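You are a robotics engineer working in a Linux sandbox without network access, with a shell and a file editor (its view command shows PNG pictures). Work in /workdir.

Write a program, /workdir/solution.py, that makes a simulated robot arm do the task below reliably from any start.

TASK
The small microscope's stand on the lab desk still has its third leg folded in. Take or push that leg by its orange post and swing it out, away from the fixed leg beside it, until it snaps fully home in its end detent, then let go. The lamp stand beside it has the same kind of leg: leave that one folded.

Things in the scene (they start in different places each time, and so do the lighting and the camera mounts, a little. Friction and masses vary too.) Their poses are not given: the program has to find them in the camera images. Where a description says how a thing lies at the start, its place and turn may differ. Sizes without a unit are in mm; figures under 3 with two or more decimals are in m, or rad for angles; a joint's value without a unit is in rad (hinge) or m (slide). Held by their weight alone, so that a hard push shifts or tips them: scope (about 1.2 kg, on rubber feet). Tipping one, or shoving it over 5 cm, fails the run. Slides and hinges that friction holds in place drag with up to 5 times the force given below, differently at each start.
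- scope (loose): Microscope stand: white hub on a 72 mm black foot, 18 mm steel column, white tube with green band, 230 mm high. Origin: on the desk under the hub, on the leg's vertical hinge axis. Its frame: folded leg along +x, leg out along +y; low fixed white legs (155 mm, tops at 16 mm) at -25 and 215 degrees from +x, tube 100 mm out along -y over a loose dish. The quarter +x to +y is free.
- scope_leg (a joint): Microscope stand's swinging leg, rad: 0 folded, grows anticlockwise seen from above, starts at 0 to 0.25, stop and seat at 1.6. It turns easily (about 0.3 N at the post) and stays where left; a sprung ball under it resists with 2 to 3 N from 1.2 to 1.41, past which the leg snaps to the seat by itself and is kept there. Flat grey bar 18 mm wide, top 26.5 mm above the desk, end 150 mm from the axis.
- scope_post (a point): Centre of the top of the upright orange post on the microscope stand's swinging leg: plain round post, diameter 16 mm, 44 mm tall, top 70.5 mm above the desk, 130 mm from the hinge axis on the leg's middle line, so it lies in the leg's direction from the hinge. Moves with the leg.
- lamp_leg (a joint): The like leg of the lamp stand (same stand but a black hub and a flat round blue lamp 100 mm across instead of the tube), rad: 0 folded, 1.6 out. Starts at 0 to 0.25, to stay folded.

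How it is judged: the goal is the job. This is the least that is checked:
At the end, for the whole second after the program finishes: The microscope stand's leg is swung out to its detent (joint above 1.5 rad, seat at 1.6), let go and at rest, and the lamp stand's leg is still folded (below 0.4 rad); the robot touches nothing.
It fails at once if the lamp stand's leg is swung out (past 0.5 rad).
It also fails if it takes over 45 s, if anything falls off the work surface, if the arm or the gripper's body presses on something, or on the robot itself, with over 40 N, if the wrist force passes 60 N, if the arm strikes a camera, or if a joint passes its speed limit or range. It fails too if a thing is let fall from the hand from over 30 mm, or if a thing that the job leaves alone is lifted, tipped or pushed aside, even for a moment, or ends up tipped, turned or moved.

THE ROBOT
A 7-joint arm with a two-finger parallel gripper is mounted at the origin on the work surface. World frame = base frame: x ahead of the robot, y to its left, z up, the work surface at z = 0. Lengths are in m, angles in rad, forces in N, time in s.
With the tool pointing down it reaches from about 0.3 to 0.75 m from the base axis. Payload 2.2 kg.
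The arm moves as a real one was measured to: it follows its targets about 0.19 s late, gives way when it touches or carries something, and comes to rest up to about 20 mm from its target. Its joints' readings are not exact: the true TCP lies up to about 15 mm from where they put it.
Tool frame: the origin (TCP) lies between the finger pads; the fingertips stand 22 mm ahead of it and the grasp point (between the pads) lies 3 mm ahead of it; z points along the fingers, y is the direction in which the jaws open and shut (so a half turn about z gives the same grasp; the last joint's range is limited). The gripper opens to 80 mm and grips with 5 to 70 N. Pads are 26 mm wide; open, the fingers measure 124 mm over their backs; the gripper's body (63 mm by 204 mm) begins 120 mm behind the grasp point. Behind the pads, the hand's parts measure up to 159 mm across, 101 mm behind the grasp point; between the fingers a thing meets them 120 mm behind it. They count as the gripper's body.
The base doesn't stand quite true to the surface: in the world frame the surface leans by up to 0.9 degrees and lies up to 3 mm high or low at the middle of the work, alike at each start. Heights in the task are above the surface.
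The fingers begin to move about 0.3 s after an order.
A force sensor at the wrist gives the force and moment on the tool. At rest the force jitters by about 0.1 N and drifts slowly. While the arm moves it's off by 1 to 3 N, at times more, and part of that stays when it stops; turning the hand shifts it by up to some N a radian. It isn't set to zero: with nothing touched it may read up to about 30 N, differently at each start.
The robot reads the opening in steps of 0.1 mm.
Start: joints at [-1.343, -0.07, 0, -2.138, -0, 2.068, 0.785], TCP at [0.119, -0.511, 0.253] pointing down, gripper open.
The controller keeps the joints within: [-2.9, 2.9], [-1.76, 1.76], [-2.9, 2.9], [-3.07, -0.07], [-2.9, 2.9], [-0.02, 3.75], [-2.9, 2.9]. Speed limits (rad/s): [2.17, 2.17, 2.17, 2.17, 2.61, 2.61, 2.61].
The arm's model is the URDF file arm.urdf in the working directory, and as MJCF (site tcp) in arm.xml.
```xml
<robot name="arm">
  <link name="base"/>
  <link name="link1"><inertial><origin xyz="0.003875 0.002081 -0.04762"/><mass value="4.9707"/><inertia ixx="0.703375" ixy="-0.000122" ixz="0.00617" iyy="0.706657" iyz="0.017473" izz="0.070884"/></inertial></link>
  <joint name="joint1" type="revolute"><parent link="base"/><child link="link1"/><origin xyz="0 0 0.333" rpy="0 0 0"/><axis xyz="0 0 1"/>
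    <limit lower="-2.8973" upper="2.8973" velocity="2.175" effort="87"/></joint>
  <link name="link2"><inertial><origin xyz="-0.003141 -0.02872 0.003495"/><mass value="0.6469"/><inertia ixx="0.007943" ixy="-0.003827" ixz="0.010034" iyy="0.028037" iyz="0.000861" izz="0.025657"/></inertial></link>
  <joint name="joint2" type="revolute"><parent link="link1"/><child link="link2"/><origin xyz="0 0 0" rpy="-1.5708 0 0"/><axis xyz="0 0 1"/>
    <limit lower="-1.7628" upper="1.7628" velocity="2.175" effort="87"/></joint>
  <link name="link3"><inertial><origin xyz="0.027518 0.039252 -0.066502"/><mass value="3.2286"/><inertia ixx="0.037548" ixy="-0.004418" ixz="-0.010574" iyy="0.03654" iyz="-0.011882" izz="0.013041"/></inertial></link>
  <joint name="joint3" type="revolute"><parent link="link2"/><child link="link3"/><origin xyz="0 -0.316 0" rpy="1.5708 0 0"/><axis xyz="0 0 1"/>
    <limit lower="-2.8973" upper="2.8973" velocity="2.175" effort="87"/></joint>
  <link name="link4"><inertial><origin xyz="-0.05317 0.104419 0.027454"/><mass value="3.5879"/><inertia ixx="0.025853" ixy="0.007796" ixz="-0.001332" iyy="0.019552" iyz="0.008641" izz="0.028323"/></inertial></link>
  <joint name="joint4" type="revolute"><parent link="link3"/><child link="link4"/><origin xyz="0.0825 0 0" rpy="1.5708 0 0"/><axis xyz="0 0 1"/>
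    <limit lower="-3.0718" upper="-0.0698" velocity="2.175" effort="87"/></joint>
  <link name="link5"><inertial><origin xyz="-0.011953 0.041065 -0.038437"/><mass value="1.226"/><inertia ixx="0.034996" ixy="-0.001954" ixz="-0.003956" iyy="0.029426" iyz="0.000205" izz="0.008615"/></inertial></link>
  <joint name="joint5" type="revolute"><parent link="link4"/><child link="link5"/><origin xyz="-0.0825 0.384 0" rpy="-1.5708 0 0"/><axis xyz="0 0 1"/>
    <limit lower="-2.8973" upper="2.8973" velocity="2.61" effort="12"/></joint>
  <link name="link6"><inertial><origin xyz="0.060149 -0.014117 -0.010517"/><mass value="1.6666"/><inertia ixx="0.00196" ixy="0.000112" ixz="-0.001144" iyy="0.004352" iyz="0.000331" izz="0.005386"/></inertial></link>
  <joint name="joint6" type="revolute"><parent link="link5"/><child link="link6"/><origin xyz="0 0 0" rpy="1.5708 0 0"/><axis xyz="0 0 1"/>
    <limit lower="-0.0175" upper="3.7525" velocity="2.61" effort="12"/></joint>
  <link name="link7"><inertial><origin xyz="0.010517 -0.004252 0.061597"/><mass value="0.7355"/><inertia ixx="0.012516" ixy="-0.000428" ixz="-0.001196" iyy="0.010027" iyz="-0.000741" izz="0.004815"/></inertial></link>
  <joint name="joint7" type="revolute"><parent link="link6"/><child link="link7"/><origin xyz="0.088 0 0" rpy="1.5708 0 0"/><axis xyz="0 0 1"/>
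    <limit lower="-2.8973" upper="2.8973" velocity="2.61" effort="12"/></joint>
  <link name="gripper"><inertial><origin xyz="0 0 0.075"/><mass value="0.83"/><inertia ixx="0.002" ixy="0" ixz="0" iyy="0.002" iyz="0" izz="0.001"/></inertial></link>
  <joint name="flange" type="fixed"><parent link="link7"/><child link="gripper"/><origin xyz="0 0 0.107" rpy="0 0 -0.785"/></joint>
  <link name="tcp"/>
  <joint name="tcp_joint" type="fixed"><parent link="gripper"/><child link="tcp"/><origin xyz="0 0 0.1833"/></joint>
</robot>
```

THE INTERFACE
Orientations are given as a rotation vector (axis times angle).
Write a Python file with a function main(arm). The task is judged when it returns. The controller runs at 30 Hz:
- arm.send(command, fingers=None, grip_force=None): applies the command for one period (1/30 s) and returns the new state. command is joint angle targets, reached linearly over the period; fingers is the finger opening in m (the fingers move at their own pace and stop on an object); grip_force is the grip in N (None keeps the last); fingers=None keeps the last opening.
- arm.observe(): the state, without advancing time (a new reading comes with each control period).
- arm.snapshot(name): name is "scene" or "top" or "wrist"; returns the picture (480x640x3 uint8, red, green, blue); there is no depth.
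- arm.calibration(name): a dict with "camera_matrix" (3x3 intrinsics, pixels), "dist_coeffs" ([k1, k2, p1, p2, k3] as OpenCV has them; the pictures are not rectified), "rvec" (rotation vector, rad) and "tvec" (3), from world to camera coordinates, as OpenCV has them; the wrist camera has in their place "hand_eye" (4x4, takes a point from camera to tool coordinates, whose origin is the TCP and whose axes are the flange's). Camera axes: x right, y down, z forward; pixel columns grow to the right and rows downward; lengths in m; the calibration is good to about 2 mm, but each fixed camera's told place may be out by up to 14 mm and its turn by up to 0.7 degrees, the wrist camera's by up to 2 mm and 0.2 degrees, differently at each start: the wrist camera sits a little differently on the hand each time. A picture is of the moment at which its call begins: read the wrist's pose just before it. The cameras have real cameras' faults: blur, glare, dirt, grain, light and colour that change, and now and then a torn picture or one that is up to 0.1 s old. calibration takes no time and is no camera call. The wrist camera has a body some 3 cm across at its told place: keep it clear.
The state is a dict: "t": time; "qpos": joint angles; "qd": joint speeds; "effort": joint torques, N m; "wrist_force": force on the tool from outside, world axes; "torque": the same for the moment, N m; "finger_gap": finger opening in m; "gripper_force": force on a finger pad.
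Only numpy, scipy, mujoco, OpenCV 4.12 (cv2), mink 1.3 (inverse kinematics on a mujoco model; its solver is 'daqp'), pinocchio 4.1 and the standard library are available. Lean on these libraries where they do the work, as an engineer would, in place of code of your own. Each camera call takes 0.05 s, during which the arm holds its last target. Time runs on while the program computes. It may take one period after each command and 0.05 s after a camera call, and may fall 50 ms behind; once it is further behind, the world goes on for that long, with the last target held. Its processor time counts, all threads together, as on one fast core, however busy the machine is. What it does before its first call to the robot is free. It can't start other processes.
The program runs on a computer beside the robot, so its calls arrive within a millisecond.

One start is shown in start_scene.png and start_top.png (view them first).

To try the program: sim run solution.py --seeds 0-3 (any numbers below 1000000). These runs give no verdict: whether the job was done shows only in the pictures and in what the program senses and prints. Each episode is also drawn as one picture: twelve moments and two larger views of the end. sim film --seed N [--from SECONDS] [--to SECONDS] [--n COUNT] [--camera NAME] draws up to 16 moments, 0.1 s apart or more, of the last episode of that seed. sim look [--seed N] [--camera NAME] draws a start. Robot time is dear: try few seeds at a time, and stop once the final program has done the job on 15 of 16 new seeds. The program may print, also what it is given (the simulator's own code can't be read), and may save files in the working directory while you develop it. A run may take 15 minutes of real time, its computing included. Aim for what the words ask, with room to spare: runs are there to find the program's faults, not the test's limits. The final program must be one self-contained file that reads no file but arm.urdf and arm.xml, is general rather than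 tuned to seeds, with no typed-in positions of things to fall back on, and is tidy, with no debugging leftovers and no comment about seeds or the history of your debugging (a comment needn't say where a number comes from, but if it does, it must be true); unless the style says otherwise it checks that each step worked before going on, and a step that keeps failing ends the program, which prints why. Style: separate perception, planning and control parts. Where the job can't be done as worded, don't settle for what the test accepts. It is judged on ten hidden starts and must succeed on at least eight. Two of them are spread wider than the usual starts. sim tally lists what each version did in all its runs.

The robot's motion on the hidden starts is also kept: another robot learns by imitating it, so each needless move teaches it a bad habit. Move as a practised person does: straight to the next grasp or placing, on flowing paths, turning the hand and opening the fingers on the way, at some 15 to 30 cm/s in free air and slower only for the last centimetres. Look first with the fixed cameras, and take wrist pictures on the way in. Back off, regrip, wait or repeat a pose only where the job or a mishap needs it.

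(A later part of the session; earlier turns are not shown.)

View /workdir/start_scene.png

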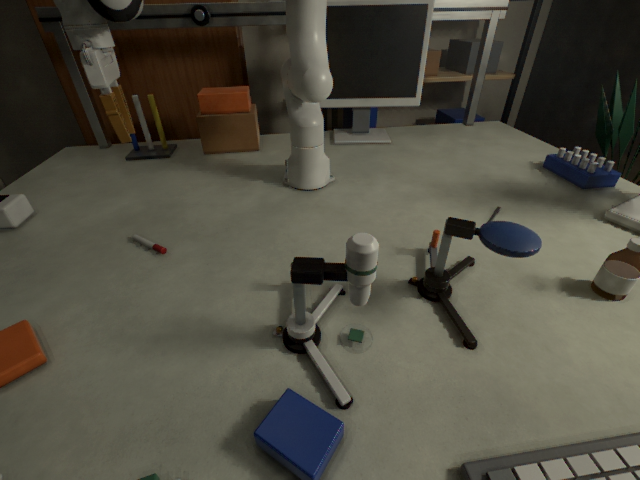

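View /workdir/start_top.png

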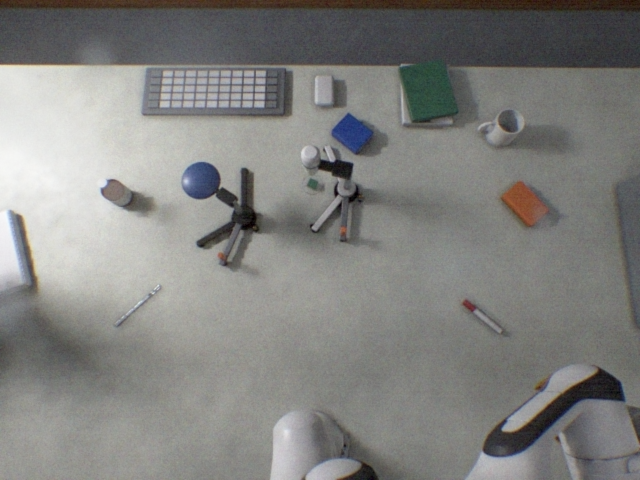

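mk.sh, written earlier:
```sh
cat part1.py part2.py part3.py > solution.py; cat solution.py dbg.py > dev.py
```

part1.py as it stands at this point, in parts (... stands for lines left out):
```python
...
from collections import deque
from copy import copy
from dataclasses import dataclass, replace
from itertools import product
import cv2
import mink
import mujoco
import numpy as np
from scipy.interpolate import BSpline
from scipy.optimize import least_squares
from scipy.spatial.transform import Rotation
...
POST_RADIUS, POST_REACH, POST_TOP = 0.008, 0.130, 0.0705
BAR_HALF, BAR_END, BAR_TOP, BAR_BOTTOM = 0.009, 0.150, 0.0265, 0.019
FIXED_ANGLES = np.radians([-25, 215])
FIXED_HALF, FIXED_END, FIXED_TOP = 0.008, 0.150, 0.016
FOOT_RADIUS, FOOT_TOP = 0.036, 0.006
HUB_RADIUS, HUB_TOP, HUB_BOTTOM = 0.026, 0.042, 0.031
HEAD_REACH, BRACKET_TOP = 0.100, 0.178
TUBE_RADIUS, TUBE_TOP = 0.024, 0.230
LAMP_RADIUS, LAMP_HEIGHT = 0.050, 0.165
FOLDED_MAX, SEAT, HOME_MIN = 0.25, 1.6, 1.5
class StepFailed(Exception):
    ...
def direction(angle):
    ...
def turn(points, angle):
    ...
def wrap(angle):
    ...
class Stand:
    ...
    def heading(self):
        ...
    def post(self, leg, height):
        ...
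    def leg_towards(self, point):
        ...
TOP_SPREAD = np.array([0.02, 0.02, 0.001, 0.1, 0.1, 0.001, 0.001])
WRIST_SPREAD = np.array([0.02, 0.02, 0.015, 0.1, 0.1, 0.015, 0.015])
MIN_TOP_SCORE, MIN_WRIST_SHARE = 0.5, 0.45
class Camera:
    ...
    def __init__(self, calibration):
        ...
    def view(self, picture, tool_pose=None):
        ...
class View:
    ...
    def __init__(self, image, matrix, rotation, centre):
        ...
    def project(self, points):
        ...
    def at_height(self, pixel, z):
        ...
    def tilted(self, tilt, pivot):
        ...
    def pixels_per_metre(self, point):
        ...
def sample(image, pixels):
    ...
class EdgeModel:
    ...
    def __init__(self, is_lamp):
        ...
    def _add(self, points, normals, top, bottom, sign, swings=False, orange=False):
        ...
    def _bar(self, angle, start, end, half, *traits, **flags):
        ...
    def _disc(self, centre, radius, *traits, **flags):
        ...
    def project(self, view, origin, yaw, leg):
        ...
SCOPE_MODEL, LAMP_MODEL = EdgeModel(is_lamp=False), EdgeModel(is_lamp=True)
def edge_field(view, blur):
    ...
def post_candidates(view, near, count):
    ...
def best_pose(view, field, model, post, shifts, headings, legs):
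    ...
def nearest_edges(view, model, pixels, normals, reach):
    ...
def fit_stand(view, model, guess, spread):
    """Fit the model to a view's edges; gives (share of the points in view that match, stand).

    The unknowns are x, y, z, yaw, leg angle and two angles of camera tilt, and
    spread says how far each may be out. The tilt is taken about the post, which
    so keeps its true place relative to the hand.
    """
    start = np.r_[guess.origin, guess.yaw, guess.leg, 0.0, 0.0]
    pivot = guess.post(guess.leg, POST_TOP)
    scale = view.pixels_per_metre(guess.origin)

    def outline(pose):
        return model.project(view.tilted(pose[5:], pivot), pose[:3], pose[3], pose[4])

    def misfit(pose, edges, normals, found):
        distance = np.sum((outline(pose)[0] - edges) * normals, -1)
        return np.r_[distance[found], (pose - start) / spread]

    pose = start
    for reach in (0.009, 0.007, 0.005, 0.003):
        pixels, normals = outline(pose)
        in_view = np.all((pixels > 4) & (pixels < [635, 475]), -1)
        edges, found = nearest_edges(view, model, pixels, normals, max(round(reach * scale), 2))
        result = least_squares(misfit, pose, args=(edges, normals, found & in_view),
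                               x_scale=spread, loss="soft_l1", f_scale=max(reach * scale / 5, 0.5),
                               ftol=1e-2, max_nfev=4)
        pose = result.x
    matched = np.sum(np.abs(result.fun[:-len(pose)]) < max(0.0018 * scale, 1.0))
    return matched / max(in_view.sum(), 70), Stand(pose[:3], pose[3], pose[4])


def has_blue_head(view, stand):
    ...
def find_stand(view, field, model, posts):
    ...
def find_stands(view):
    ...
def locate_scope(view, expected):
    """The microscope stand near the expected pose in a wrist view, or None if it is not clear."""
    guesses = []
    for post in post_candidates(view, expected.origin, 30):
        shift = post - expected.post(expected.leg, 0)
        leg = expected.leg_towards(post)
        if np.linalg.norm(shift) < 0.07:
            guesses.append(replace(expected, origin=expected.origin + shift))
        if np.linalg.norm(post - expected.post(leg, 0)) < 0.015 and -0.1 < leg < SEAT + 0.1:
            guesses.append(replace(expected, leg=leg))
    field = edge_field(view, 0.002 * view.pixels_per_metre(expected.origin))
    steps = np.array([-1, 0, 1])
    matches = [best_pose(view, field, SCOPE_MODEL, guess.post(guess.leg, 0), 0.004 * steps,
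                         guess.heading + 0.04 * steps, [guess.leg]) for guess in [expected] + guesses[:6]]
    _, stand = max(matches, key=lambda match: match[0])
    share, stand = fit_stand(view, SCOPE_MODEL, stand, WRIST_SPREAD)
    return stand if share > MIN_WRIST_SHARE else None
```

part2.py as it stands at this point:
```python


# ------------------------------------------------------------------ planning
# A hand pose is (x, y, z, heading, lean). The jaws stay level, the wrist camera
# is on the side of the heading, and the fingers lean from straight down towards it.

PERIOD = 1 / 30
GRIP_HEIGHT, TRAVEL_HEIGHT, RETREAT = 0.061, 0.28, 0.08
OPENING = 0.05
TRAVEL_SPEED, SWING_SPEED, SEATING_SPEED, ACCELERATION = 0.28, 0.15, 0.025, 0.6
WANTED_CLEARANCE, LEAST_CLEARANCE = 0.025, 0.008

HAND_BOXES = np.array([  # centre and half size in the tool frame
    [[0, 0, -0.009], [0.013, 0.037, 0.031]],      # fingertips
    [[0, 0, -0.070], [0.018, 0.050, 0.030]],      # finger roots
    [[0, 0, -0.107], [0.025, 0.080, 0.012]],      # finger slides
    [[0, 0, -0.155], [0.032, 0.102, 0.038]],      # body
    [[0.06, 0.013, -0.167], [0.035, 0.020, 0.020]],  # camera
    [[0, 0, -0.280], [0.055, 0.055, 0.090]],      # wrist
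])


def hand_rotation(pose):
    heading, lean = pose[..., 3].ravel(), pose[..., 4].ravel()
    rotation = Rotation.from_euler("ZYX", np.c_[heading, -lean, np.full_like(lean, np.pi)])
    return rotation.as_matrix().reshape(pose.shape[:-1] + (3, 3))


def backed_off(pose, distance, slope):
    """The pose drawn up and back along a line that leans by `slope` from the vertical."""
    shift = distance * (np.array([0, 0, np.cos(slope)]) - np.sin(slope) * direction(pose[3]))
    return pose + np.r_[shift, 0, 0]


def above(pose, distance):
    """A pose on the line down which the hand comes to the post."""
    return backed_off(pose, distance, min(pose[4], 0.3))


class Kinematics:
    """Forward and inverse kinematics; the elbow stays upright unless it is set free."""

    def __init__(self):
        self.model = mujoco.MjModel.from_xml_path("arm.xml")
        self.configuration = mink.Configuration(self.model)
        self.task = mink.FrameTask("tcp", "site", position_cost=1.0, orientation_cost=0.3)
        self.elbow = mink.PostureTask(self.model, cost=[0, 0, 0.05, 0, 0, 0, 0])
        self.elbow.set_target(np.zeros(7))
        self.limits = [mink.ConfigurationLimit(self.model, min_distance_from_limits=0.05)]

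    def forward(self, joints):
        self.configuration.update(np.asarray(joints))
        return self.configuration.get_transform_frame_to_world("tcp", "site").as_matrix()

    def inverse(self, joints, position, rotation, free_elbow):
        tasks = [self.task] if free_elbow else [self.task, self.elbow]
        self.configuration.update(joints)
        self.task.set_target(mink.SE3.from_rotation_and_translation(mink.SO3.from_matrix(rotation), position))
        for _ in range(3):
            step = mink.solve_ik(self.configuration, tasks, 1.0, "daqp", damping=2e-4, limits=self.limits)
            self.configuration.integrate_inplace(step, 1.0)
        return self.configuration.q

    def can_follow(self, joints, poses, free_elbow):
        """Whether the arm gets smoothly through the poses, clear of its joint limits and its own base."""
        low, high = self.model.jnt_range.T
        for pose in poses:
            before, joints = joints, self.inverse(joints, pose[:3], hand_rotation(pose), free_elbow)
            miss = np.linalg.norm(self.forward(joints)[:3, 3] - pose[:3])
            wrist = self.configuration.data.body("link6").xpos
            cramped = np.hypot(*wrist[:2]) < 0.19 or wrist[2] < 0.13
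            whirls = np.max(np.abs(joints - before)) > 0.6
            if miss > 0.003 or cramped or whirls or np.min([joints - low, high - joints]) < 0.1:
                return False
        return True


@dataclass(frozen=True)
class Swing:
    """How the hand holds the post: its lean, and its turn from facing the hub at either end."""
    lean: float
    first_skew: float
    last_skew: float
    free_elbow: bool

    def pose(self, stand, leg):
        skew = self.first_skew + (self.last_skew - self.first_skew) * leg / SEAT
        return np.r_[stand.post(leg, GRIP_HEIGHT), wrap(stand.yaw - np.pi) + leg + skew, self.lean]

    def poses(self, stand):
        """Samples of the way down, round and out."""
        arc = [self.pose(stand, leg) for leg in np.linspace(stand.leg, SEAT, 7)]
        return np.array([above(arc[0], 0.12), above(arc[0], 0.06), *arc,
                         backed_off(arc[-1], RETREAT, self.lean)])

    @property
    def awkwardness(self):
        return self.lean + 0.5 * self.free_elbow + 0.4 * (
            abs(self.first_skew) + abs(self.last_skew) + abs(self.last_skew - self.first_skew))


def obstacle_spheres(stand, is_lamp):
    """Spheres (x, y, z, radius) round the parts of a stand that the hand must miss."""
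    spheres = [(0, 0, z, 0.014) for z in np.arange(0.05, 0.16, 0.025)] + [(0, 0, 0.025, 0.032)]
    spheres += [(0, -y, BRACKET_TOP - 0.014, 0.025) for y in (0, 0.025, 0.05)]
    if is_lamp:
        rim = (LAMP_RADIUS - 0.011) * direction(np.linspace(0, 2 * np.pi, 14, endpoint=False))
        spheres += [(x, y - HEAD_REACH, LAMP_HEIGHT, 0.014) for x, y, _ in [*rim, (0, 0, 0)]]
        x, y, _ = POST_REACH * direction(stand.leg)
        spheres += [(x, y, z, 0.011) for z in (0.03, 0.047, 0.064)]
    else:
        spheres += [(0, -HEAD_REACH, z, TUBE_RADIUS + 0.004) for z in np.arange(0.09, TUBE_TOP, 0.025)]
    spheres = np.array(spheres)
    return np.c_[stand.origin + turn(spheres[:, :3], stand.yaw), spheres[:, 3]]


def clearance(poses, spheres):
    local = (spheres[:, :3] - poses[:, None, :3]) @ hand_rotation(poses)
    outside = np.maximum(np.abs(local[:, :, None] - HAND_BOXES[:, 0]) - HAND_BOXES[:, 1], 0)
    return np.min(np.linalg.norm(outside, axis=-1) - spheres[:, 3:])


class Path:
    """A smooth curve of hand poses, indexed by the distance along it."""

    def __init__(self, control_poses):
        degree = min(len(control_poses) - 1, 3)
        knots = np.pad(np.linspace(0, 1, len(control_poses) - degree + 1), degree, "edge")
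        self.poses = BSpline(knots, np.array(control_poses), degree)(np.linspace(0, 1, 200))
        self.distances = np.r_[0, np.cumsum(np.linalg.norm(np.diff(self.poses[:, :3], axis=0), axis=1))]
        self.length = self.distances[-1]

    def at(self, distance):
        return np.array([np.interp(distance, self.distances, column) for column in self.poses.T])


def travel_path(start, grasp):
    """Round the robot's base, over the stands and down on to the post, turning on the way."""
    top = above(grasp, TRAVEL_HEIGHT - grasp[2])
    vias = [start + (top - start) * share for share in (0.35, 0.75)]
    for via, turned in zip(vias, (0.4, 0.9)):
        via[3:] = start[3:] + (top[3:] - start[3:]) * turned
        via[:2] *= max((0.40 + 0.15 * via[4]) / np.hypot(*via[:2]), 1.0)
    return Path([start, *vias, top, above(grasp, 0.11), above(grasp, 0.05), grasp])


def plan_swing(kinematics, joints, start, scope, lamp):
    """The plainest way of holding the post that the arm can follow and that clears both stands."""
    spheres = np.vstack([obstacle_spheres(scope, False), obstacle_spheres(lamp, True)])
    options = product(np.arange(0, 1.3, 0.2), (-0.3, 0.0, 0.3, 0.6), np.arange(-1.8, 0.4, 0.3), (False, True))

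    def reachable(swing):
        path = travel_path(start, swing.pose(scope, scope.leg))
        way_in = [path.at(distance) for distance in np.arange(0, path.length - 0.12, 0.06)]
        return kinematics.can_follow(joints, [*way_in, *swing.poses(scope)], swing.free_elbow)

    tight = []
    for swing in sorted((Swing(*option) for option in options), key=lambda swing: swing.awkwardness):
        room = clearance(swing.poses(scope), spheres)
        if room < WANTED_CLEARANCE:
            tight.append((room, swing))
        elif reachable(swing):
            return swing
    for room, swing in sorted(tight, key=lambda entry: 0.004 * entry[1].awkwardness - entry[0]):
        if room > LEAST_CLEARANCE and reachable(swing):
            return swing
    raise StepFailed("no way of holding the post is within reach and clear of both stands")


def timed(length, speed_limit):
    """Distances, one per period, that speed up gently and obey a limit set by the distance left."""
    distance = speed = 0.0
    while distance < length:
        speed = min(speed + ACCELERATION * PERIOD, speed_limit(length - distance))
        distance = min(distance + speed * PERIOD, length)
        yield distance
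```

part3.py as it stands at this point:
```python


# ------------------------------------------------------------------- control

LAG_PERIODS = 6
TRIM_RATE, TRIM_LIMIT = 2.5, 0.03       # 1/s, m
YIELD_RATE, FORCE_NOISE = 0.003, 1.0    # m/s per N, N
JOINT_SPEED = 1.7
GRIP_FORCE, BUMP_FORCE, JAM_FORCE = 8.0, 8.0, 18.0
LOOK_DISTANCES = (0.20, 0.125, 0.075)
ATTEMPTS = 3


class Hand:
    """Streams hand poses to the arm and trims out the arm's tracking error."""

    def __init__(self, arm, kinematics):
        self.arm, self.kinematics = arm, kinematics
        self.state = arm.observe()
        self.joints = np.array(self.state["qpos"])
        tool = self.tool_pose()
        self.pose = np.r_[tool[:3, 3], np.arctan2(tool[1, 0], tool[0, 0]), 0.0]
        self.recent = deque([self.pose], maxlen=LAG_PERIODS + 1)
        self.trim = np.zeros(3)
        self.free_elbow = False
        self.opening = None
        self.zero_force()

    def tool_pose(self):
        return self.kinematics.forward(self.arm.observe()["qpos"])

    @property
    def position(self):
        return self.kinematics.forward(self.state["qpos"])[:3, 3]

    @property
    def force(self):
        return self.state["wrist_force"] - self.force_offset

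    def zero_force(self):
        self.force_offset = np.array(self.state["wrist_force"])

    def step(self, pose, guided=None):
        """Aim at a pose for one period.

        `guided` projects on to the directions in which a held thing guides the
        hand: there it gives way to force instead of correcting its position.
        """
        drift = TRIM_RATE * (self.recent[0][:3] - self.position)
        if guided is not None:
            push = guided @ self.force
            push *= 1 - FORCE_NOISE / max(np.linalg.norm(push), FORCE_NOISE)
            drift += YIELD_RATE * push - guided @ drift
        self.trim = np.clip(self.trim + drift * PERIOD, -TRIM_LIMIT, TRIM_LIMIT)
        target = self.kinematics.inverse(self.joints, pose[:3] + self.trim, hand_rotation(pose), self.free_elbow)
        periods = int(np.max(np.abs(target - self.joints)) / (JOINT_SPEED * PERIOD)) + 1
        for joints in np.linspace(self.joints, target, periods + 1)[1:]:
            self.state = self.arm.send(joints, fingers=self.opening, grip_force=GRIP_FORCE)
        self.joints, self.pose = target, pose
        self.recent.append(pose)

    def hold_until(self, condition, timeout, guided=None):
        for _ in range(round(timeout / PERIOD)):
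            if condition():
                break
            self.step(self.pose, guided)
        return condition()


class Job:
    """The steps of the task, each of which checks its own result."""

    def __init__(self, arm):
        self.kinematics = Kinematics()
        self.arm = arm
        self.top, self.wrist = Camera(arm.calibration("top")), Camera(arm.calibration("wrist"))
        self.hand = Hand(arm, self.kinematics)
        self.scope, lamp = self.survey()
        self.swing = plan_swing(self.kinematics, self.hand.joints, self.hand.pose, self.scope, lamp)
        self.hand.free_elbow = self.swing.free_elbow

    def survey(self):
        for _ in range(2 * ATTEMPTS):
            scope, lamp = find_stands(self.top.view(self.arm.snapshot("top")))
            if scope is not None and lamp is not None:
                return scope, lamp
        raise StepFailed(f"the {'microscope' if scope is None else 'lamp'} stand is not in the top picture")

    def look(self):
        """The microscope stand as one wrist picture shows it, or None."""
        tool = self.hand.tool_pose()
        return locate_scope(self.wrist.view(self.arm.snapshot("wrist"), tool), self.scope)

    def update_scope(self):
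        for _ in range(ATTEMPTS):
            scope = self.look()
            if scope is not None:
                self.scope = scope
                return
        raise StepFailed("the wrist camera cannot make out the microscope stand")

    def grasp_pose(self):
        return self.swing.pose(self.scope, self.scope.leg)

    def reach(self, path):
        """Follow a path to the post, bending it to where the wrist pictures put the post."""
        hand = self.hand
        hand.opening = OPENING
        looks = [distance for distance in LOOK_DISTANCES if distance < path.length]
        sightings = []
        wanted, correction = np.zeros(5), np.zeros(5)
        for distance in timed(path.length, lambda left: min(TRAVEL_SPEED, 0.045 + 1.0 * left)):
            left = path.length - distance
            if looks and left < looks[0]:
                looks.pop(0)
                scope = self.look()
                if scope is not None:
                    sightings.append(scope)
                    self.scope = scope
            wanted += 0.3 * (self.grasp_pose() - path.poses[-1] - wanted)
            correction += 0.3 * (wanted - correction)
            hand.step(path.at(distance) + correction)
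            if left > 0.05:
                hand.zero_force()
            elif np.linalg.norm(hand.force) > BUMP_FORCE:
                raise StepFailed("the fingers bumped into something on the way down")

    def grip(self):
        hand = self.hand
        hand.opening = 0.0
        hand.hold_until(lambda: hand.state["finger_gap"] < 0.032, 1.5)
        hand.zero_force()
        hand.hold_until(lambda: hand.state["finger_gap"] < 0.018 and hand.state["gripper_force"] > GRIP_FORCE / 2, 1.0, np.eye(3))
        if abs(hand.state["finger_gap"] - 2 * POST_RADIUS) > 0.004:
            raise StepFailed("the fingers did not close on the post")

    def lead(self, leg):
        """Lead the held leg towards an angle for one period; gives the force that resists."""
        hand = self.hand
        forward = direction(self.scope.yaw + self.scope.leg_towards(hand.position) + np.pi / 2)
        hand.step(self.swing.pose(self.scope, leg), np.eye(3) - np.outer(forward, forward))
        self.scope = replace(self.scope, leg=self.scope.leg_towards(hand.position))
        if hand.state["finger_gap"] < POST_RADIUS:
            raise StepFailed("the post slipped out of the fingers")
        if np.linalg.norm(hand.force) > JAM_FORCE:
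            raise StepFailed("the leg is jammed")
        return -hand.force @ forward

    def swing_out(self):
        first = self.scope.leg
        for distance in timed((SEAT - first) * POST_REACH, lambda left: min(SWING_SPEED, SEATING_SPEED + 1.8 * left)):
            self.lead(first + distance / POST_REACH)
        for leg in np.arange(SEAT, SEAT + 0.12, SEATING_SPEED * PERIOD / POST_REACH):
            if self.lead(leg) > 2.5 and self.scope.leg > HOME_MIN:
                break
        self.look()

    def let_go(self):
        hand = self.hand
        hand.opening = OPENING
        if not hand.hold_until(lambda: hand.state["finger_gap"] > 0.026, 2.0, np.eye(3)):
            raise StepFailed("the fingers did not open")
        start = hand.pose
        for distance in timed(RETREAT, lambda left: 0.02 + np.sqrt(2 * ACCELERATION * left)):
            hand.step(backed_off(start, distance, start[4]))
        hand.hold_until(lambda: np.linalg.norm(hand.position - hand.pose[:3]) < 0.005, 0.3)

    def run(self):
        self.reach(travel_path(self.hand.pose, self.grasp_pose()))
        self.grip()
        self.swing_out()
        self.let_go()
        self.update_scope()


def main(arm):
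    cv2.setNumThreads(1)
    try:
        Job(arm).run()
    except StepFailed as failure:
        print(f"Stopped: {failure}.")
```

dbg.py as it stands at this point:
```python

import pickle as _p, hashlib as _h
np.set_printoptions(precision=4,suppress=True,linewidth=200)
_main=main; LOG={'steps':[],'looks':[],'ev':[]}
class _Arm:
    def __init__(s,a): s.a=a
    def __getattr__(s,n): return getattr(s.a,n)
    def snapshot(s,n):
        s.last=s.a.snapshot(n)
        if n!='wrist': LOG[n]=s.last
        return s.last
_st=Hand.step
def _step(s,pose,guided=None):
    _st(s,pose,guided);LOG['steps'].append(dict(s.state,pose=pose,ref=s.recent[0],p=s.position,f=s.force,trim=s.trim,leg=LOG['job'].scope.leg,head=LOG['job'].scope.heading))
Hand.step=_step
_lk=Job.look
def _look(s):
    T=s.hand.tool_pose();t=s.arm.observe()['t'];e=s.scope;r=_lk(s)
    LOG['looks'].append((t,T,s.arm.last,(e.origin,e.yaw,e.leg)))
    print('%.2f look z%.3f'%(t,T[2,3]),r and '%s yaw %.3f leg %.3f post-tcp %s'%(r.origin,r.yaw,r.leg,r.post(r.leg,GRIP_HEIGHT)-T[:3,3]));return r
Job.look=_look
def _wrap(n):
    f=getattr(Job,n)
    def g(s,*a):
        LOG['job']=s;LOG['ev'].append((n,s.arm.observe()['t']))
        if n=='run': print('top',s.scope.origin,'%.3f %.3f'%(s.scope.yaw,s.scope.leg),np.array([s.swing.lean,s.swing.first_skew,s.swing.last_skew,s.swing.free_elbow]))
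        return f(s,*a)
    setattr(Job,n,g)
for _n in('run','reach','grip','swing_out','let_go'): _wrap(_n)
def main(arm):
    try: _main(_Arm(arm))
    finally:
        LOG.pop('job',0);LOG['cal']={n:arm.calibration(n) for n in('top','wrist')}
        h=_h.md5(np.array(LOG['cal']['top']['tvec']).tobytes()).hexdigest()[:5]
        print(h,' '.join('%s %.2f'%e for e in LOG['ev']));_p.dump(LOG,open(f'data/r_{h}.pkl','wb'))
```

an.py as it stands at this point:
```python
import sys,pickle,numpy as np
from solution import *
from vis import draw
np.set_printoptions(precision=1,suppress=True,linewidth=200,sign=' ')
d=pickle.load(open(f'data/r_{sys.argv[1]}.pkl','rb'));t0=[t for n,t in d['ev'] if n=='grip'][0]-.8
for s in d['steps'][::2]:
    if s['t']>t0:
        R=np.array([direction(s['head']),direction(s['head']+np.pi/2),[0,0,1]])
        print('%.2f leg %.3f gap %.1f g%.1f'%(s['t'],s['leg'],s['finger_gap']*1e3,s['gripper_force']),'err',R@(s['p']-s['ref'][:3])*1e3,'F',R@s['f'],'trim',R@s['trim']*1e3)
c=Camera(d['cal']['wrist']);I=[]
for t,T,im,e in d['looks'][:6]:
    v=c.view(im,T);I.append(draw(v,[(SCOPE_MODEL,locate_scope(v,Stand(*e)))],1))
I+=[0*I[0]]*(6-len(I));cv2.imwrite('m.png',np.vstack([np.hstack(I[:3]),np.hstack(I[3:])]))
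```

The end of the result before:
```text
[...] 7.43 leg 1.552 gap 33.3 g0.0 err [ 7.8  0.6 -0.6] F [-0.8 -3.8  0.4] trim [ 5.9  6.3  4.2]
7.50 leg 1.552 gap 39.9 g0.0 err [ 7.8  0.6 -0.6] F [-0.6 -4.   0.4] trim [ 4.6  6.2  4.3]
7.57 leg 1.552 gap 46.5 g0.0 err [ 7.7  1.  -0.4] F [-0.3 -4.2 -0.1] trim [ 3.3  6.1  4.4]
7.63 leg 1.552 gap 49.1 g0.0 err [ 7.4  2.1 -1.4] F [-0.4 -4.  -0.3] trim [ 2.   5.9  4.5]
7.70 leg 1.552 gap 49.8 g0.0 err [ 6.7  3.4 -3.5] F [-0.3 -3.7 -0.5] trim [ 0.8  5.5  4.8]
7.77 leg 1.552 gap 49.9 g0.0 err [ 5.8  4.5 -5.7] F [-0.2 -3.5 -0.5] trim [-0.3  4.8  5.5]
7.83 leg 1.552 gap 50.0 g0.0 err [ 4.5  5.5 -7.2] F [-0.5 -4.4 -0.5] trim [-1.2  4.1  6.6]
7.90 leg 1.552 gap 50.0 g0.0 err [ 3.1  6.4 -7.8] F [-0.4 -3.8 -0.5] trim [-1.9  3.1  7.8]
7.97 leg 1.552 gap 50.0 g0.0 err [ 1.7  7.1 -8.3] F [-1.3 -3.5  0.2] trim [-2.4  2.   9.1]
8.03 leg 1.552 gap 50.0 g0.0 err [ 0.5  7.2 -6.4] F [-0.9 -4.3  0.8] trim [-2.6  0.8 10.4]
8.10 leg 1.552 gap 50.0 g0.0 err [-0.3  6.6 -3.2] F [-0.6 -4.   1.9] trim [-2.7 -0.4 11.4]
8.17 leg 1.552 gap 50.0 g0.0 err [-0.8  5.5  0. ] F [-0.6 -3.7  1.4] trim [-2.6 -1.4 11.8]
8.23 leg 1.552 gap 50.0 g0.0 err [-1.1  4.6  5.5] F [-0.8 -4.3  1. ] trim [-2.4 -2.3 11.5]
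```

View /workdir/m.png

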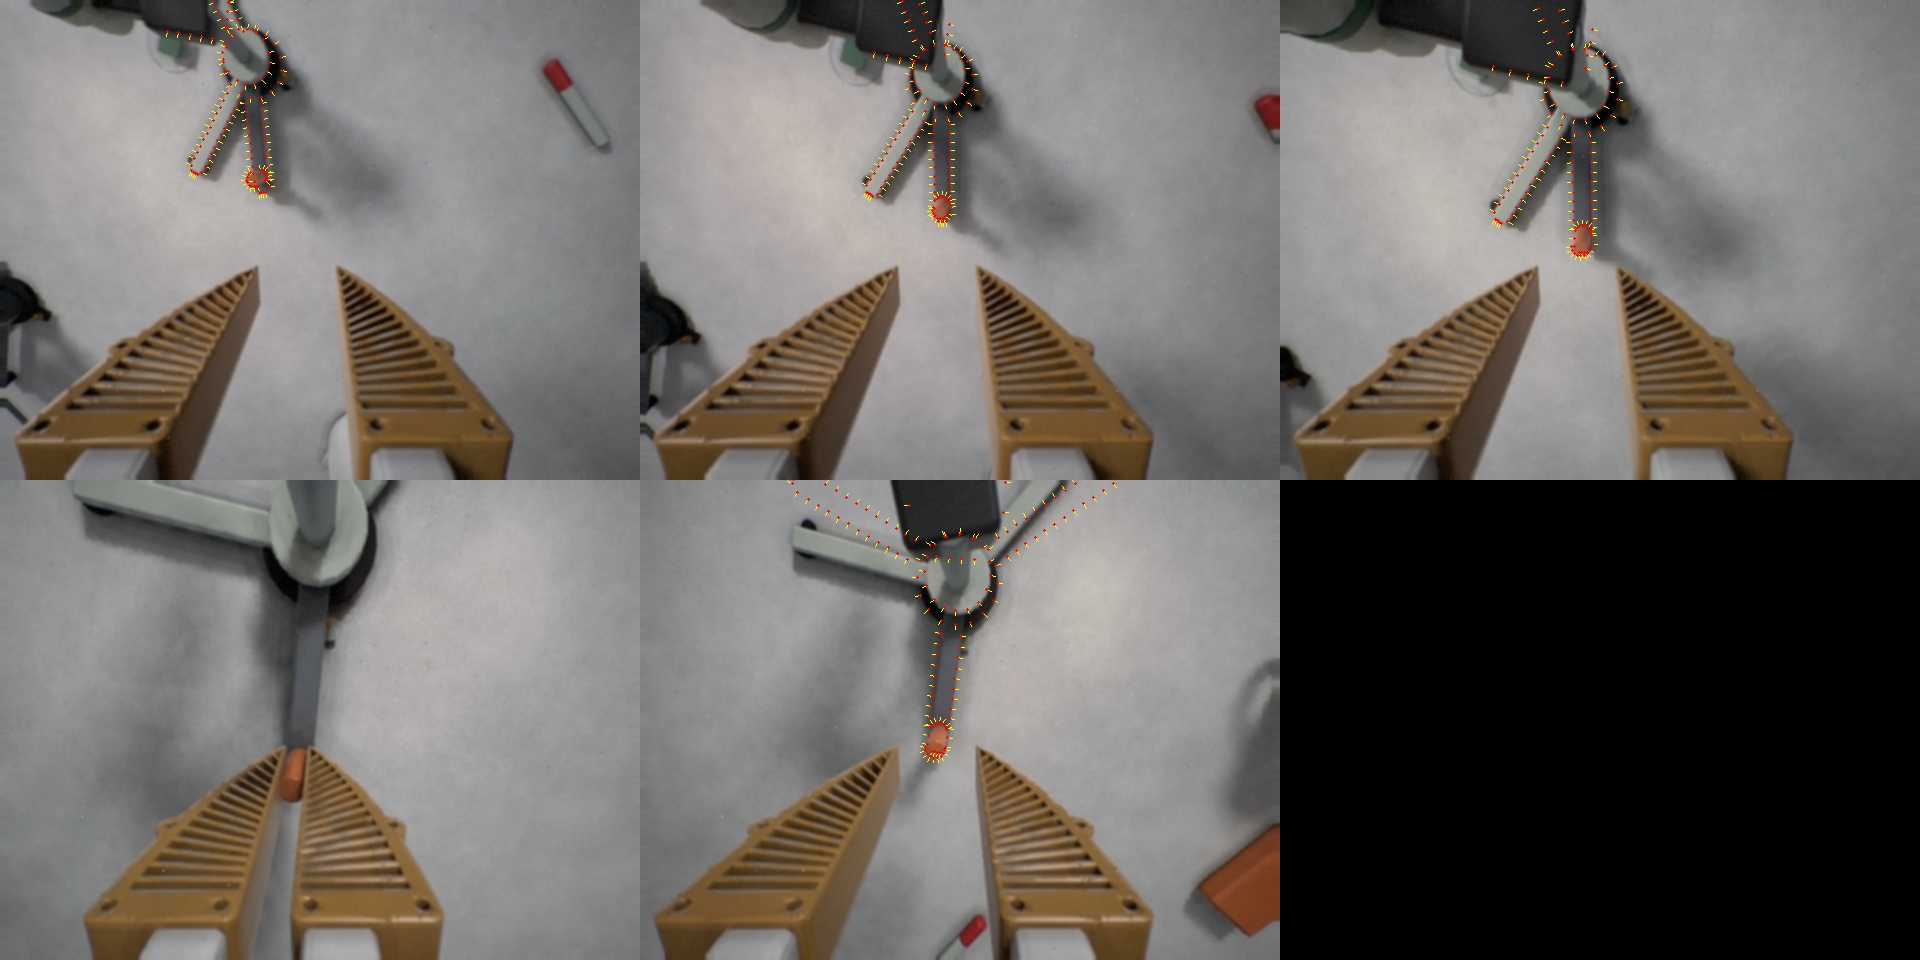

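```bash
cd /workdir; p=$(sim film --seed 1 --from 4.9 --to 7.6 --n 12 --camera scene | awk '{print $NF}'); cp $p m.png
```

View /workdir/m.png

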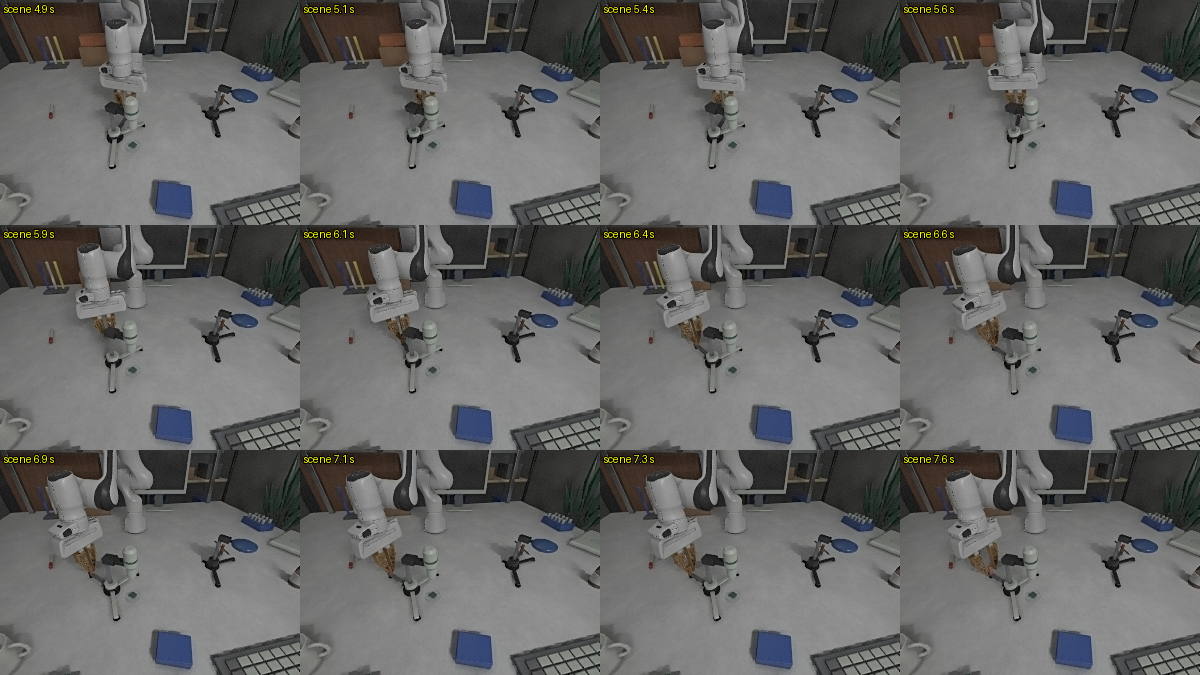

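```bash
cd /workdir; python3 - <<'E'
s=open('part1.py').read()
s=s.replace("""    share, stand = fit_stand(view, SCOPE_MODEL""","""    _, stand = best_pose(view, field, SCOPE_MODEL, stand.post(stand.leg, 0), [0],
                         [stand.heading], stand.leg + np.linspace(-0.45, 0.45, 31))
    share, stand = fit_stand(view, SCOPE_MODEL""")
s=s.replace("""    matched = np.sum(np.abs(result.fun[:-len(pose)]) < max(0.0018 * scale, 1.0))
    return matched / max(in_view.sum(), 70), Stand""","""    matched = found & in_view
    matched[matched] = np.abs(result.fun[:-len(pose)]) < max(0.0018 * scale, 1.0)
    share = min(np.sum(matched & part) / max(np.sum(in_view & part), 35) for part in (model.swings, ~model.swings))
    return share, Stand""")
s=s.replace("gives (share of the points in view that match, stand).\n\n","gives (share, stand).\n\n    The share is that of the points in view which match, on the swinging leg or\n    on the rest of the stand, whichever is lower.\n")
open('part1.py','w').write(s)
s=open('part2.py').read()
s=s.replace("OPENING = 0.05\n","OPENING = 0.046\nPUSH_END = 1.5\n")
s=s.replace("""        return np.r_[stand.post(leg, GRIP_HEIGHT), wrap(stand.yaw - np.pi) + leg + skew, self.lean]
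""","""        heading = wrap(stand.yaw - np.pi) + leg + skew
        lead = 0.0 if self.grips else OPENING / 2 - POST_RADIUS
        return np.r_[stand.post(leg, GRIP_HEIGHT) + lead * direction(heading - np.pi / 2), heading, self.lean]

    @property
    def grips(self):
        return abs(self.last_skew) > 0.7

    def first_leg(self, stand):
        return stand.leg - (0.0 if self.grips else (OPENING / 2 - POST_RADIUS) / POST_REACH)

    @property
    def last_leg(self):
        return SEAT if self.grips else PUSH_END
""").replace("np.linspace(stand.leg, SEAT, 7)","np.linspace(self.first_leg(stand), self.last_leg, 7)").replace("swing.pose(scope, scope.leg)","swing.pose(scope, swing.first_leg(scope))")
open('part2.py','w').write(s)
s=open('part3.py').read()
s=s.replace("self.swing.pose(self.scope, self.scope.leg)","self.swing.pose(self.scope, self.swing.first_leg(self.scope))")
s=s.replace("""        self.grip()
        self.swing_out()""","""        self.push()""").replace("    def let_go",'''    def push(self):
        first = self.swing.first_leg(self.scope)
        planned = self.scope
        looks = [0.7, 1.1]
        wanted, correction = np.zeros(5), np.zeros(5)
        for distance in timed((PUSH_END - first) * POST_REACH, lambda left: min(SWING_SPEED, 0.04 + 1.2 * left)):
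            leg = first + distance / POST_REACH
            self.scope = replace(self.scope, leg=self.scope.leg_towards(self.hand.position) - 0.115)
            if looks and leg > looks[0]:
                looks.pop(0)
                self.scope = self.look() or self.scope
            wanted += 0.3 * (np.r_[self.scope.origin - planned.origin, 0, 0] - wanted)
            correction += 0.3 * (wanted - correction)
            self.hand.step(self.swing.pose(planned, leg) + correction)
        self.hand.hold_until(lambda: False, 0.3)
        self.update_scope()

    def let_go''')
open('part3.py','w').write(s)
E
sed -i "s/'grip','swing_out'/'push'/" dbg.py; sed -i "s/n=='grip'\]\[0\]-.8/n in('grip','push','swing_out')][0]-.1/" an.py; sh mk.sh; sim run dev.py --seeds 1; python3 an.py 47d07
```

View /workdir/m.png

```text
seed 1: ran (8.82 s, 0.28 s of it while the program computed)
  peaks (forces smoothed over 0.04 s; joint_speed as a share of its limit): {'wrist_N': 3.62, 'joint_speed': 0.56}
  printed:
    top [ 0.5657 -0.1443 -0.0001] 2.434 0.202 [0. 0. 0. 0.]
    2.43 look z0.275 [ 0.5861 -0.1659  0.0039] yaw 2.453 leg 0.197 post-tcp [ 0.0755  0.0292 -0.2098]
    2.85 look z0.231 [ 0.5856 -0.1648  0.0016] yaw 2.441 leg 0.201 post-tcp [ 0.0201 -0.0024 -0.1682]
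    3.23 look z0.169 [ 0.5861 -0.1642  0.0023] yaw 2.445 leg 0.201 post-tcp [ 0.0006  0.0036 -0.1059]
    4.92 look z0.061 [ 0.5836 -0.1632  0.0022] yaw 2.213 leg 0.643 post-tcp [0.0011 0.017  0.0018]
    5.37 look z0.064 [ 0.5819 -0.1634  0.0029] yaw 2.446 leg 0.855 post-tcp [-0.0039  0.0169 -0.0001]
    6.52 look z0.063 [ 0.5797 -0.1603  0.0071] yaw 2.553 leg 1.425 post-tcp [-0.0118  0.0101  0.0046]
    7.47 look z0.154 [ 0.58   -0.1612  0.0129] yaw 2.586 leg 1.414 post-tcp [-0.0157  0.0143 -0.0796]
    47d07 run 0.33 reach 0.33 push 4.28 let_go 6.57
seed 1 drawn, picture: /workdir/pics/film_8_1.png
1 run
4.25 leg 0.201 gap 46.0 g0.0 err [ 0.6  0.1  0.5] F [-0.6 -0.  -0.4] trim [-4.5 -4.6  2.1]
4.32 leg 0.086 gap 46.0 g0.0 err [ 0.4  0.1  0.3] F [-0.7 -0.4 -0.3] trim [-4.  -5.1  2. ]
4.38 leg 0.086 gap 46.0 g0.0 err [ 0.3  0.1  0.3] F [-0.4 -0.6 -0.2] trim [-4.1 -5.1  2. ]
4.45 leg 0.085 gap 46.0 g0.0 err [ 0.4  0.1  0.9] F [-0.4 -0.2 -0.3] trim [-4.1 -5.1  1.9]
4.52 leg 0.086 gap 46.0 g0.0 err [ 0.6 -0.4 -0.1] F [-0.5 -1.  -0.3] trim [-4.2 -5.1  1.8]
4.58 leg 0.089 gap 46.0 g0.0 err [ 0.9 -2.6 -0.9] F [-0.3 -1.3  0.2] trim [-4.3 -4.9  1.8]
4.65 leg 0.107 gap 46.0 g0.0 err [ 0.7 -4.8 -1.3] F [-0.5 -1.7  0.2] trim [-4.6 -4.3  2. ]
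4.72 leg 0.149 gap 46.0 g0.0 err [-0.  -6.5 -1.5] F [-0.4 -1.6 -0.2] trim [-4.8 -3.3  2.2]
4.78 leg 0.216 gap 46.0 g0.9 err [-0.9 -6.8 -1.7] F [ 1.4 -2.4 -0.2] trim [-4.9 -1.8  2.5]
4.85 leg 0.295 gap 46.0 g0.9 err [-0.8 -6.2 -1.9] F [ 1.5 -3.4  0.1] trim [-4.8 -0.3  2.8]
4.92 leg 0.379 gap 46.0 g0.8 err [-0.  -5.  -1.9] F [ 0.2 -3.2 -1.3] trim [-4.7  1.1  3.1]
5.03 leg 0.769 gap 46.0 g0.7 err [ 0.9  4.6 -1. ] F [-0.7 -1.9 -0.8] trim [-4.4  1.8  3.4]
5.10 leg 0.847 gap 46.0 g0.7 err [ 2.4  3.6 -0.2] F [-0.7 -3.  -1.2] trim [-4.5  1.4  3.5]
5.17 leg 0.909 gap 46.0 g0.7 err [ 3.3  1.   0.5] F [-0.5 -2.8 -1. ] trim [-4.9  1.2  3.5]
5.23 leg 0.965 gap 46.0 g0.7 err [ 3.2 -1.7  1. ] F [-0.5 -4.3 -1.6] trim [-5.3  1.5  3.4]
5.30 leg 1.020 gap 46.0 g0.7 err [ 2.8 -4.2  1. ] F [ 0.6 -3.5 -0.8] trim [-5.8  2.2  3.2]
5.37 leg 1.076 gap 46.0 g0.8 err [ 2.5 -5.8  0.7] F [ 1.4 -3.9  0. ] trim [-6.   3.3  3.1]
5.48 leg 0.949 gap 46.0 g0.8 err [ 1.6 -0.9  0.6] F [ 0.9 -4.   0.3] trim [-5.9  4.5  3. ]
5.55 leg 1.004 gap 46.0 g0.7 err [ 1.9 -2.1  0.5] F [ 0.5 -3.7  0.8] trim [-6.   5.   2.9]
5.62 leg 1.052 gap 46.0 g0.7 err [ 1.9 -3.5  0.4] F [ 0.8 -4.7  0.1] trim [-6.   5.7  2.8]
5.68 leg 1.097 gap 46.0 g0.7 err [ 1.5 -4.4  0.3] F [ 0.6 -4.5 -0.3] trim [-6.   6.6  2.7]
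5.75 leg 1.140 gap 46.0 g0.7 err [ 0.9 -4.9  0.1] F [ 0.2 -5.3 -0.3] trim [-5.9  7.6  2.7]
5.82 leg 1.184 gap 46.0 g0.7 err [ 0.4 -4.8 -0. ] F [ 0.8 -4.8 -0.3] trim [-5.7  8.7  2.7]
5.88 leg 1.228 gap 46.0 g0.9 err [-0.  -4.3 -0.1] F [ 0.7 -4.9  0.2] trim [-5.3  9.7  2.7]
5.95 leg 1.269 gap 46.0 g1.5 err [ 0.1 -4.4 -0.3] F [-0.1 -6.6  0.6] trim [-4.9 10.6  2.7]
6.02 leg 1.303 gap 46.0 g1.4 err [-0.5 -4.2 -0.3] F [-0.5 -6.3  0.6] trim [-4.5 11.5  2.8]
6.08 leg 1.338 gap 46.0 g1.4 err [-1.1 -3.9 -0.2] F [-0.6 -5.5  0.8] trim [-4.  12.4  2.8]
6.15 leg 1.372 gap 46.0 g1.4 err [-1.5 -3.4 -0.3] F [-0.9 -6.2  0.8] trim [-3.3 13.1  2.8]
6.22 leg 1.405 gap 46.0 g1.4 err [-1.8 -2.8 -0.3] F [-1.1 -6.6  1.4] trim [-2.6 13.8  2.9]
6.28 leg 1.405 gap 46.0 g1.4 err [-1.9 -2.1 -0.3] F [-1.1 -6.1  0.8] trim [-2.3 14.2  2.9]
6.35 leg 1.405 gap 46.0 g1.5 err [-1.7 -1.7 -0.3] F [-0.8 -6.2  1.1] trim [-2.  14.5  3. ]
6.42 leg 1.405 gap 46.0 g1.6 err [-1.6 -1.  -0.4] F [-1.2 -6.5  2. ] trim [-1.8 14.8  3.1]
6.48 leg 1.405 gap 46.0 g1.5 err [-1.7  0.4 -0.4] F [-1.1 -6.3  1.5] trim [-1.5 14.9  3.1]
6.60 leg 1.425 gap 46.0 g1.5 err [-1.6  1.7 -0.4] F [-2.1 -6.3  1.3] trim [  0.7  14.9   3.2]
6.67 leg 1.425 gap 46.0 g1.5 err [-1.5  1.9 -0.4] F [-2.  -6.3  1.7] trim [  0.9  14.6   3.3]
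6.73 leg 1.425 gap 46.0 g1.4 err [-1.6  2.  -0.2] F [-2.  -6.2  0.8] trim [  1.2  14.2   3.3]
6.80 leg 1.425 gap 46.0 g1.1 err [-1.6  2.2 -0.5] F [-2.1 -5.9 -1.4] trim [  1.5  13.9   3.3]
6.87 leg 1.425 gap 46.0 g0.9 err [-1.5  2.7 -2.8] F [-2.1 -5.5 -2.2] trim [  1.7  13.5   3.5]
6.93 leg 1.425 gap 46.0 g0.9 err [-1.4  3.6 -6.6] F [-1.6 -5.8 -2.8] trim [  2.   13.    4.1]
7.00 leg 1.425 gap 46.0 g0.9 err [ -1.2   4.7 -10.2] F [-1.5 -5.4 -3.2] trim [  2.2  12.4   5.4]
7.07 leg 1.425 gap 46.0 g0.9 err [ -1.    5.8 -12.7] F [-1.6 -4.9 -3.1] trim [  2.4  11.6   7.2]
7.13 leg 1.425 gap 46.0 g0.8 err [ -0.9   7.  -14.2] F [-2.  -5.9 -1.6] trim [  2.5  10.5   9.4]
7.20 leg 1.425 gap 46.0 g0.0 err [ -1.2   9.4 -13.1] F [-1.5 -3.8 -0.7] trim [  2.7   9.3  11.8]
7.27 leg 1.425 gap 46.0 g0.0 err [-1.3 11.6 -8.1] F [-1.2 -2.4  0.8] trim [  2.9   7.6  13.8]
7.33 leg 1.425 gap 46.0 g0.0 err [-1.2 12.1 -2.5] F [-1.2 -3.   1.9] trim [  3.1   5.6  14.9]
7.40 leg 1.425 gap 46.0 g0.0 err [-1.  11.4  4.3] F [-1.3 -3.4  1.4] trim [  3.3   3.7  15.1]
7.47 leg 1.425 gap 46.0 g0.0 err [-0.8 10.5  9.7] F [-1.5 -3.1  1.7] trim [  3.5   1.8  14.1]
```

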